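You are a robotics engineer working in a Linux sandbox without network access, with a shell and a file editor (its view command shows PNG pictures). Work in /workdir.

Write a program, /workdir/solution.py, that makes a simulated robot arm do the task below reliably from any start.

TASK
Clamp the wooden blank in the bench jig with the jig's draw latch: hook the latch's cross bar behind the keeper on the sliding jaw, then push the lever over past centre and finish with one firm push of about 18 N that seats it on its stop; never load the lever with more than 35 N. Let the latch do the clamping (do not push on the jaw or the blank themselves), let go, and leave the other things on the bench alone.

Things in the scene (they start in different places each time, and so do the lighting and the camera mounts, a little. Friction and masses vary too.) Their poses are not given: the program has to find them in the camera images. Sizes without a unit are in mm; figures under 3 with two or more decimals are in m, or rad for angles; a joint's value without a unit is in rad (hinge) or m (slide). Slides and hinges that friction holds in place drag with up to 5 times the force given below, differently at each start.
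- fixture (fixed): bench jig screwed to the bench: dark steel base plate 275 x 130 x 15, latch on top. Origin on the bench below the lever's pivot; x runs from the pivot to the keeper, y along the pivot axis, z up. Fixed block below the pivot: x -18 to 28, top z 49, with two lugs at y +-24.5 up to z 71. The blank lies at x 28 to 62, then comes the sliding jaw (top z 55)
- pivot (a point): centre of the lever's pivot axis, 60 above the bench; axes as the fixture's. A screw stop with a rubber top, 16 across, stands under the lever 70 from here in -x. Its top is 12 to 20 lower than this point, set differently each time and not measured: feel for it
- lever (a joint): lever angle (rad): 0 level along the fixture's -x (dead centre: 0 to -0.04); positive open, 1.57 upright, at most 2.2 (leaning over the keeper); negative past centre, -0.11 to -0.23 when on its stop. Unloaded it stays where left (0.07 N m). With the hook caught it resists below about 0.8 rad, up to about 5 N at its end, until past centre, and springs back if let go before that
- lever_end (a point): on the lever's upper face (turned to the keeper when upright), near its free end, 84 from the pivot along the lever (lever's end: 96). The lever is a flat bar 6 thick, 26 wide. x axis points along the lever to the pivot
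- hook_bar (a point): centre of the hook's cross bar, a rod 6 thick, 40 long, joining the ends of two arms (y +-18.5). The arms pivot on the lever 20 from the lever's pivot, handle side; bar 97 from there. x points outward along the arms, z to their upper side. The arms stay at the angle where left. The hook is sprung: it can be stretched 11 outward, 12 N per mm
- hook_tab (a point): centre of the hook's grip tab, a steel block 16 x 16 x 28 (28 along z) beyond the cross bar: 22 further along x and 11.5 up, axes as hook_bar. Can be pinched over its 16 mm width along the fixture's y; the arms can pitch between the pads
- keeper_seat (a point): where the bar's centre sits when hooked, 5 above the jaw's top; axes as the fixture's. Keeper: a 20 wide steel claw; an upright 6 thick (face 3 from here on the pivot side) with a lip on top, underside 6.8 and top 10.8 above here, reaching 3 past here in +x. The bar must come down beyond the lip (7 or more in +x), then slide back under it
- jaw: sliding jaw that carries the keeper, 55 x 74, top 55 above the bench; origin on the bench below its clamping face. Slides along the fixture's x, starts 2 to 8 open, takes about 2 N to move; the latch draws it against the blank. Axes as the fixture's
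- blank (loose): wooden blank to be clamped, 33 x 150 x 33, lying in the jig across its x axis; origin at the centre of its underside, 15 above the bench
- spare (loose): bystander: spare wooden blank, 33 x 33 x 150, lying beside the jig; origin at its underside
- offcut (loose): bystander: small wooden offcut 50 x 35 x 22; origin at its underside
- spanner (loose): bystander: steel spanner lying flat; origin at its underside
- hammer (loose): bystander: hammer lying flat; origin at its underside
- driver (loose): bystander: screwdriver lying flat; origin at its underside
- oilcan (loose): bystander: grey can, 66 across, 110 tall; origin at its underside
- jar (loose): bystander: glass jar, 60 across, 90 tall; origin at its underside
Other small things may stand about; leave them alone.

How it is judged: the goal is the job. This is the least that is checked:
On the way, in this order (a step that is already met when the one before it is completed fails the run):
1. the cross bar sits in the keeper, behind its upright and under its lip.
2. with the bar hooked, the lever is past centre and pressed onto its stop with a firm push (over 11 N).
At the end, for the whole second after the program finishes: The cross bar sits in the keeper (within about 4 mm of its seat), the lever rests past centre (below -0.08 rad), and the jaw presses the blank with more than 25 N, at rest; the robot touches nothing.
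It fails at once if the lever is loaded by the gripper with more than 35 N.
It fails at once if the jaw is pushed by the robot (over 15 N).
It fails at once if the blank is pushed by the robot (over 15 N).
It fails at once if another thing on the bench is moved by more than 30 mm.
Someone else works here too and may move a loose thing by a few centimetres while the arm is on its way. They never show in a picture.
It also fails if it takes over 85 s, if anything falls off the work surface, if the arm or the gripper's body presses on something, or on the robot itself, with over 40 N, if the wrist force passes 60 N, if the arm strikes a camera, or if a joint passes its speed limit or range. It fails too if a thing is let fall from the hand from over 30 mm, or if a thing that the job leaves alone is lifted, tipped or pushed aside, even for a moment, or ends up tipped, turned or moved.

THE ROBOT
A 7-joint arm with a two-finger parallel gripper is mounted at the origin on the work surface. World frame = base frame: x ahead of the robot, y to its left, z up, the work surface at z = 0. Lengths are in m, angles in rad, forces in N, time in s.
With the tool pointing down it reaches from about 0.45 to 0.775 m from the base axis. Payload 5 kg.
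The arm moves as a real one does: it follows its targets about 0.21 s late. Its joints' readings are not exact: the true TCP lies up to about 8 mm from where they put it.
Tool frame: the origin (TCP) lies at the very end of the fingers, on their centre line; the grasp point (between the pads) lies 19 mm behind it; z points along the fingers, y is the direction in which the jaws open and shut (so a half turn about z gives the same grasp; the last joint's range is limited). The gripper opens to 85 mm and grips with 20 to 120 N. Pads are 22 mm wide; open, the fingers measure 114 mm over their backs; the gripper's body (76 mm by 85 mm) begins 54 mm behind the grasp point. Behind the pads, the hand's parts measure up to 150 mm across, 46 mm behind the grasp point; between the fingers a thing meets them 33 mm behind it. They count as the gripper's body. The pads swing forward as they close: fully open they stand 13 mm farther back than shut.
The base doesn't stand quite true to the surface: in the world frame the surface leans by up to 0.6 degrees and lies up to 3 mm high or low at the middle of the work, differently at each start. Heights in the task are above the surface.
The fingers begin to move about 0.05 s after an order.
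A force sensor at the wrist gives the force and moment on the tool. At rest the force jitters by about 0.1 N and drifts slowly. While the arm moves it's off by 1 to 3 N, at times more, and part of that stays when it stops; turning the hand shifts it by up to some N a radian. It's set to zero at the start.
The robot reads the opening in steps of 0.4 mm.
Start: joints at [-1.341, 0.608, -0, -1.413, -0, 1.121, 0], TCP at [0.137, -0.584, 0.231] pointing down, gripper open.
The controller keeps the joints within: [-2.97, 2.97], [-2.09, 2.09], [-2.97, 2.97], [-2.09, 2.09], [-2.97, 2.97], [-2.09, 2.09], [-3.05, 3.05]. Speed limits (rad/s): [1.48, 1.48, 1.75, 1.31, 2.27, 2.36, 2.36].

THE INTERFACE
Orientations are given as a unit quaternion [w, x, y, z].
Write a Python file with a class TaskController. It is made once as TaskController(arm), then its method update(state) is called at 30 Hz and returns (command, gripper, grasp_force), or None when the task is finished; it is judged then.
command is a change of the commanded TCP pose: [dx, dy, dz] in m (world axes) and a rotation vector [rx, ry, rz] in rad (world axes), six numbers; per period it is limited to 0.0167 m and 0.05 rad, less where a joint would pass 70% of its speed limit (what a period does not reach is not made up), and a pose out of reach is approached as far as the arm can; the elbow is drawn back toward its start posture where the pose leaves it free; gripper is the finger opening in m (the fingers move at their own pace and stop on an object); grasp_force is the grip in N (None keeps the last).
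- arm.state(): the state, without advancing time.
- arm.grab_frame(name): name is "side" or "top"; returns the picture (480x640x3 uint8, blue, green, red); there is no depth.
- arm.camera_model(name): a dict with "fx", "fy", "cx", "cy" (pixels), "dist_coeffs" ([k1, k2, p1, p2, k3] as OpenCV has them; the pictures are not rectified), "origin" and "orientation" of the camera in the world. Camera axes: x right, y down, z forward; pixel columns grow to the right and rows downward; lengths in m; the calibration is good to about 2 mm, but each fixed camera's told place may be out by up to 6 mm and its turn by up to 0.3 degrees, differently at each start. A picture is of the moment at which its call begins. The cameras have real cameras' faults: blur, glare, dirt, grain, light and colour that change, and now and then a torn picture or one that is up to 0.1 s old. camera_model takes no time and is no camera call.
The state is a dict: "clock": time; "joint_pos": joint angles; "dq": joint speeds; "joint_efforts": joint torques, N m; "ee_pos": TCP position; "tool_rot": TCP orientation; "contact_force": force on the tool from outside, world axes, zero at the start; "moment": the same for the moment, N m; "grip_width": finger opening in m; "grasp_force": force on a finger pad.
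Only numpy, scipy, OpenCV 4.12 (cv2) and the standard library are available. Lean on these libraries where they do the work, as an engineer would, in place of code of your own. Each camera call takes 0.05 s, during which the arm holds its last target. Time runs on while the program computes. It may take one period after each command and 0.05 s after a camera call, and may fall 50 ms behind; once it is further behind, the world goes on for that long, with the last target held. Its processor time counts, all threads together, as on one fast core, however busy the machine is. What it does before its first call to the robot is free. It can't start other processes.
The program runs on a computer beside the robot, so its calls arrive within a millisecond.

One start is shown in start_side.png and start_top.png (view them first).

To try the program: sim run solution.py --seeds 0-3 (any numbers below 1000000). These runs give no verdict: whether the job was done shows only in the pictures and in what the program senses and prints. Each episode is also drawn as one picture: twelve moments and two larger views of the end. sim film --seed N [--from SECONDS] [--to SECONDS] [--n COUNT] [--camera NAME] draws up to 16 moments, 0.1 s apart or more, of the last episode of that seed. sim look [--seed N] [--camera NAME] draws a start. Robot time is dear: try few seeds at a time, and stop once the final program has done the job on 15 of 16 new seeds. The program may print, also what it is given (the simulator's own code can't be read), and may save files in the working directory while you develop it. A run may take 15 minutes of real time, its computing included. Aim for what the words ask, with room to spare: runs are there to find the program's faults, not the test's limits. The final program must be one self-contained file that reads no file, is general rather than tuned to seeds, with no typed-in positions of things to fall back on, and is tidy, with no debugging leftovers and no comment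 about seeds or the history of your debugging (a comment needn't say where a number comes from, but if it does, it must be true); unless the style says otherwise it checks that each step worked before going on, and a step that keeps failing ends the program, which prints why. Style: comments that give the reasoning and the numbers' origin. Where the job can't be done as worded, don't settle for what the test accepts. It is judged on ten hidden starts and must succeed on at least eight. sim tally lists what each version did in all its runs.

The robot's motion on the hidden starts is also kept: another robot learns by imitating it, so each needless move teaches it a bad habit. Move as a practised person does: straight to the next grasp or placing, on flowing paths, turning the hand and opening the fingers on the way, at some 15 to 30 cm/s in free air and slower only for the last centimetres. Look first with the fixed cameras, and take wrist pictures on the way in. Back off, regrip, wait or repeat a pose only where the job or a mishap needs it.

View /workdir/start_side.png

View /workdir/start_top.png

```bash
cd /workdir; ls -la; sim --help; sim run --help; sim look --help; sim film --help; nproc; python3 -c "import cv2,scipy,numpy;print(cv2.__version__,scipy.__version__,numpy.__version__)"; pip list 2>/dev/null
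```

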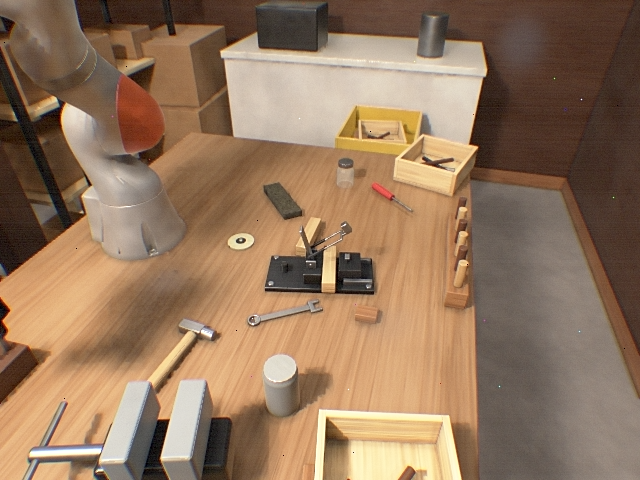

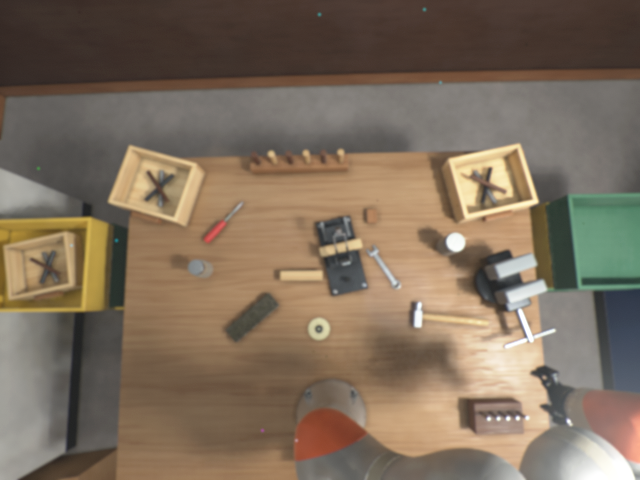

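```text
total 800
drwxr-xr-x  3 agent agent   4096 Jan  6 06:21 .
drwxr-xr-x 23 root  root    4096 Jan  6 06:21 ..
drwxr-xr-x  2 agent agent   4096 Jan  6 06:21 pics
-rw-r--r--  1 agent agent 471293 Jan  1  1970 start_side.png
-rw-r--r--  1 agent agent 329381 Jan  1  1970 start_top.png
usage: sim [-h] {run,look,film,tally} ...

positional arguments:
  {run,look,film,tally}

options:
  -h, --help            show this help message and exit
usage: sim run [-h] [--seeds SEEDS] [--film] program

positional arguments:
  program

options:
  -h, --help     show this help message and exit
  --seeds SEEDS
  --film
usage: sim look [-h] [--seed SEED] [--camera CAMERA]

options:
  -h, --help       show this help message and exit
  --seed SEED
  --camera CAMERA
usage: sim film [-h] [--seed SEED] [--from START] [--to STOP] [--n N]
                [--camera CAMERA]

options:
  -h, --help       show this help message and exit
  --seed SEED
  --from START
  --to STOP
  --n N
  --camera CAMERA
4
4.12.0 1.16.1 2.3.5
```

```bash
cd /workdir; mkdir -p dev data; python3 -c "
import cv2,numpy as np
a=cv2.imread('start_side.png')[200:310,250:390];b=cv2.imread('start_top.png')[200:310,280:400]
cv2.imwrite('dev/z.png',np.hstack([cv2.resize(a,None,fx=7,fy=7,interpolation=cv2.INTER_CUBIC),cv2.resize(b,None,fx=7,fy=7,interpolation=cv2.INTER_CUBIC)]))"
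cat > dev/grab.py <<'E'
import numpy as np, pickle, time, os
class TaskController:
    def __init__(s,arm):
        s.arm=arm
        d={'cam':{n:arm.camera_model(n) for n in('side','top')},'st':arm.state(),'side':[],'top':[]}
        for i in range(5):
            for n in('side','top'): d[n].append(arm.grab_frame(n))
        k=len([f for f in os.listdir('/workdir/data') if f.startswith('g')])
        pickle.dump(d,open('/workdir/data/g%d_%d.pkl'%(k,int(abs(d['cam']['side']['origin'][0])*1e6)),'wb'))
        print(d['cam'],d['st'],os.getcwd())
    def update(s,st): return None
E
sim run dev/grab.py --seeds 0-1; ls data pics; sim look --seed 2; sim tally
```

View /workdir/dev/z.png

```text
seed 0: ran (1.8 s)
  peaks (forces smoothed over 0.04 s; joint_speed as a share of its limit): {'wrist_N': 0.03, 'joint_speed': 0.0}
  printed:
    {'side': {'fx': 432.1133333333333, 'fy': 431.56666666666666, 'cx': 324.15333333333336, 'cy': 239.78666666666666, 'dist_coeffs': array([-0.0562 ,  0.06441,  0.0006 ,  0.00081, -0.02084]), 'origin': array([ 0.77514654, -0.903578  ,  0.74876279]), 'orientation': array([-0.45108713,  0.88384767,  0.10782396, -0.06089077])}, 'top': {'fx': 337.14285714285717, 'fy': 337.14285714285717, 'cx': 324.3571428571429, 'cy': 258.07142857142856, 'dist_coeffs': array([-0.015,  0.   ,  0.   ,  0.   ,  0.   ]), 'origin': array([ 0.37981178, -0.00590324,  1.21876088]), 'orientation': array([-0.05071205,  0.70917599, -0.70167863,  0.04631196])}} {'clock': 0.0, 'joint_pos': array([-1.34100337e+00,  6.07798283e-01,  6.42866729e-06, -1.41319836e+00,
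           -5.99044816e-08,  1.12059109e+00,  6.36103403e-06]), 'dq': array([-1.92840119e-03, -6.18410786e-04, -1.67042708e-03, -1.97892872e-04,
            9.32516568e-04,  2.91341662e-03,  4.35902731e-05]), 'joint_efforts': array([-1.09656424e-01, -5.82203576e+01, -5.33411617e-01,  2.38466812e+01,
           -6.44672717e-01,  1.77247137e-02,  5.41309025e-02]), 'ee_pos': array([ 0.13666709, -0.58421881,  0.23132272]), 'tool_rot': array([ 1.12614791e-07,  7.83509698e-01, -6.21379556e-01,  3.05266664e-06]), 'contact_force': array([0., 0., 0.]), 'moment': array([-0.00191879, -0.00124114, -0.00288616]), 'grasp_force': 0.0, 'grip_width': 0.0855} /workdir
seed 1: ran (1.8 s)
  peaks (forces smoothed over 0.04 s; joint_speed as a share of its limit): {'wrist_N': 0.03, 'joint_speed': 0.0}
  printed:
    {'side': {'fx': 432.1133333333333, 'fy': 431.56666666666666, 'cx': 324.15333333333336, 'cy': 239.78666666666666, 'dist_coeffs': array([-0.0562 ,  0.06441,  0.0006 ,  0.00081, -0.02084]), 'origin': array([ 0.79767225, -0.90155271,  0.74525468]), 'orientation': array([-0.4562834 ,  0.87865042,  0.12122231, -0.07130255])}, 'top': {'fx': 337.14285714285717, 'fy': 337.14285714285717, 'cx': 324.3571428571429, 'cy': 258.07142857142856, 'dist_coeffs': array([-0.015,  0.   ,  0.   ,  0.   ,  0.   ]), 'origin': array([0.38888151, 0.02221234, 1.19914353]), 'orientation': array([-0.03809812,  0.7111732 , -0.69973135,  0.05618942])}} {'clock': 0.0, 'joint_pos': array([-1.34099919e+00,  6.07801984e-01,  6.34178825e-07, -1.41320235e+00,
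            1.13982452e-06,  1.12060176e+00, -1.62014192e-06]), 'dq': array([-0.00198927, -0.00012973,  0.00245607,  0.0014058 ,  0.00092981,
            0.00092404,  0.00105028]), 'joint_efforts': array([ 4.42001910e-01, -5.83007624e+01, -2.49428820e-01,  2.38571225e+01,
           -5.67792626e-01,  5.16377415e-02,  5.31841969e-02]), 'ee_pos': array([ 0.13666539, -0.5842135 ,  0.23131906]), 'tool_rot': array([-4.71818151e-06,  7.83511839e-01, -6.21376857e-01, -4.83207152e-06]), 'contact_force': array([0., 0., 0.]), 'moment': array([ 0.00284809, -0.00651631,  0.00192792]), 'grasp_force': 0.0, 'grip_width': 0.0855} /workdir
2 run
data:
g0_775146.pkl
g1_797672.pkl

pics:
picture: /workdir/pics/look_1.png
version 1, dev/grab.py: 2 runs, on seeds 0-1; peak wrist force 0 N, highest fall 0 mm, largest shift of a thing to be left alone 0 mm
The program as it stands hasn't run.
```

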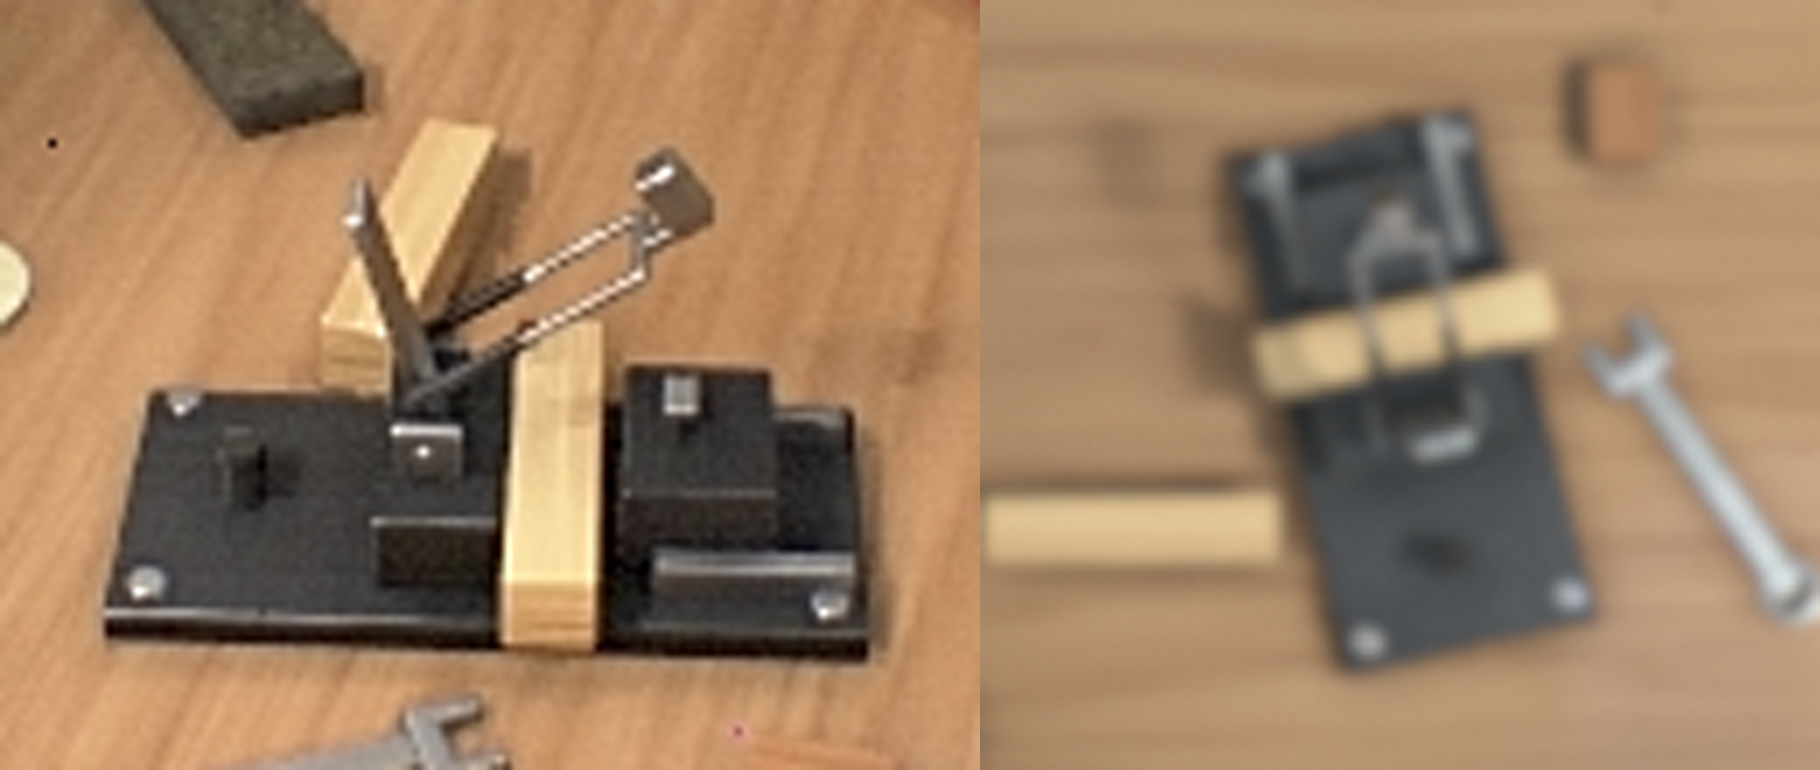

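```bash
cd /workdir; sed -i '/print(d/d' dev/grab.py; sim run dev/grab.py --seeds 2-15 | grep -c ran; ls data; cat > dev/common.py <<'E'
import glob,pickle,re,numpy as np,cv2
from scipy.spatial.transform import Rotation as R
def load():
    fs=sorted(glob.glob('/workdir/data/g*.pkl'),key=lambda f:(int(re.search(r'/g(\d+)_',f).group(1)),f))
    return [pickle.load(open(f,'rb')) for f in fs]
def proj(c,P):
    q=c['orientation'];Rm=R.from_quat([*q[1:],q[0]]).as_matrix()
    X=(np.atleast_2d(P)-c['origin'])@Rm
    K=np.array([[c['fx'],0,c['cx']],[0,c['fy'],c['cy']],[0,0,1]])
    return cv2.projectPoints(X.astype(float),np.zeros(3),np.zeros(3),K,np.array(c['dist_coeffs']))[0].reshape(-1,2)
E
cd dev; python3 -c "
from common import *
D=load()
for n,w,h,s in(('side',110,80,2.2),('top',80,60,3)):
  T=[]
  for d in D:
    u,v=proj(d['cam'][n],[.6,0,.03])[0].astype(int)
    T.append(cv2.resize(d[n][0][v-h:v+h,u-w:u+w],(480,350),interpolation=cv2.INTER_CUBIC))
  cv2.imwrite(n+'.png',np.vstack([np.hstack(T[i:i+4]) for i in range(0,16,4)]))
"
```

View /workdir/dev/side.png

View /workdir/dev/top.png

```text
14
g0_775146.pkl
g10_790768.pkl
g11_788831.pkl
g12_787803.pkl
g13_802705.pkl
g14_793771.pkl
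g15_764828.pkl
g1_797672.pkl
g2_775168.pkl
g3_785061.pkl
g4_781582.pkl
g5_772421.pkl
g6_781800.pkl
g7_764173.pkl
g8_802428.pkl
g9_772290.pkl
```

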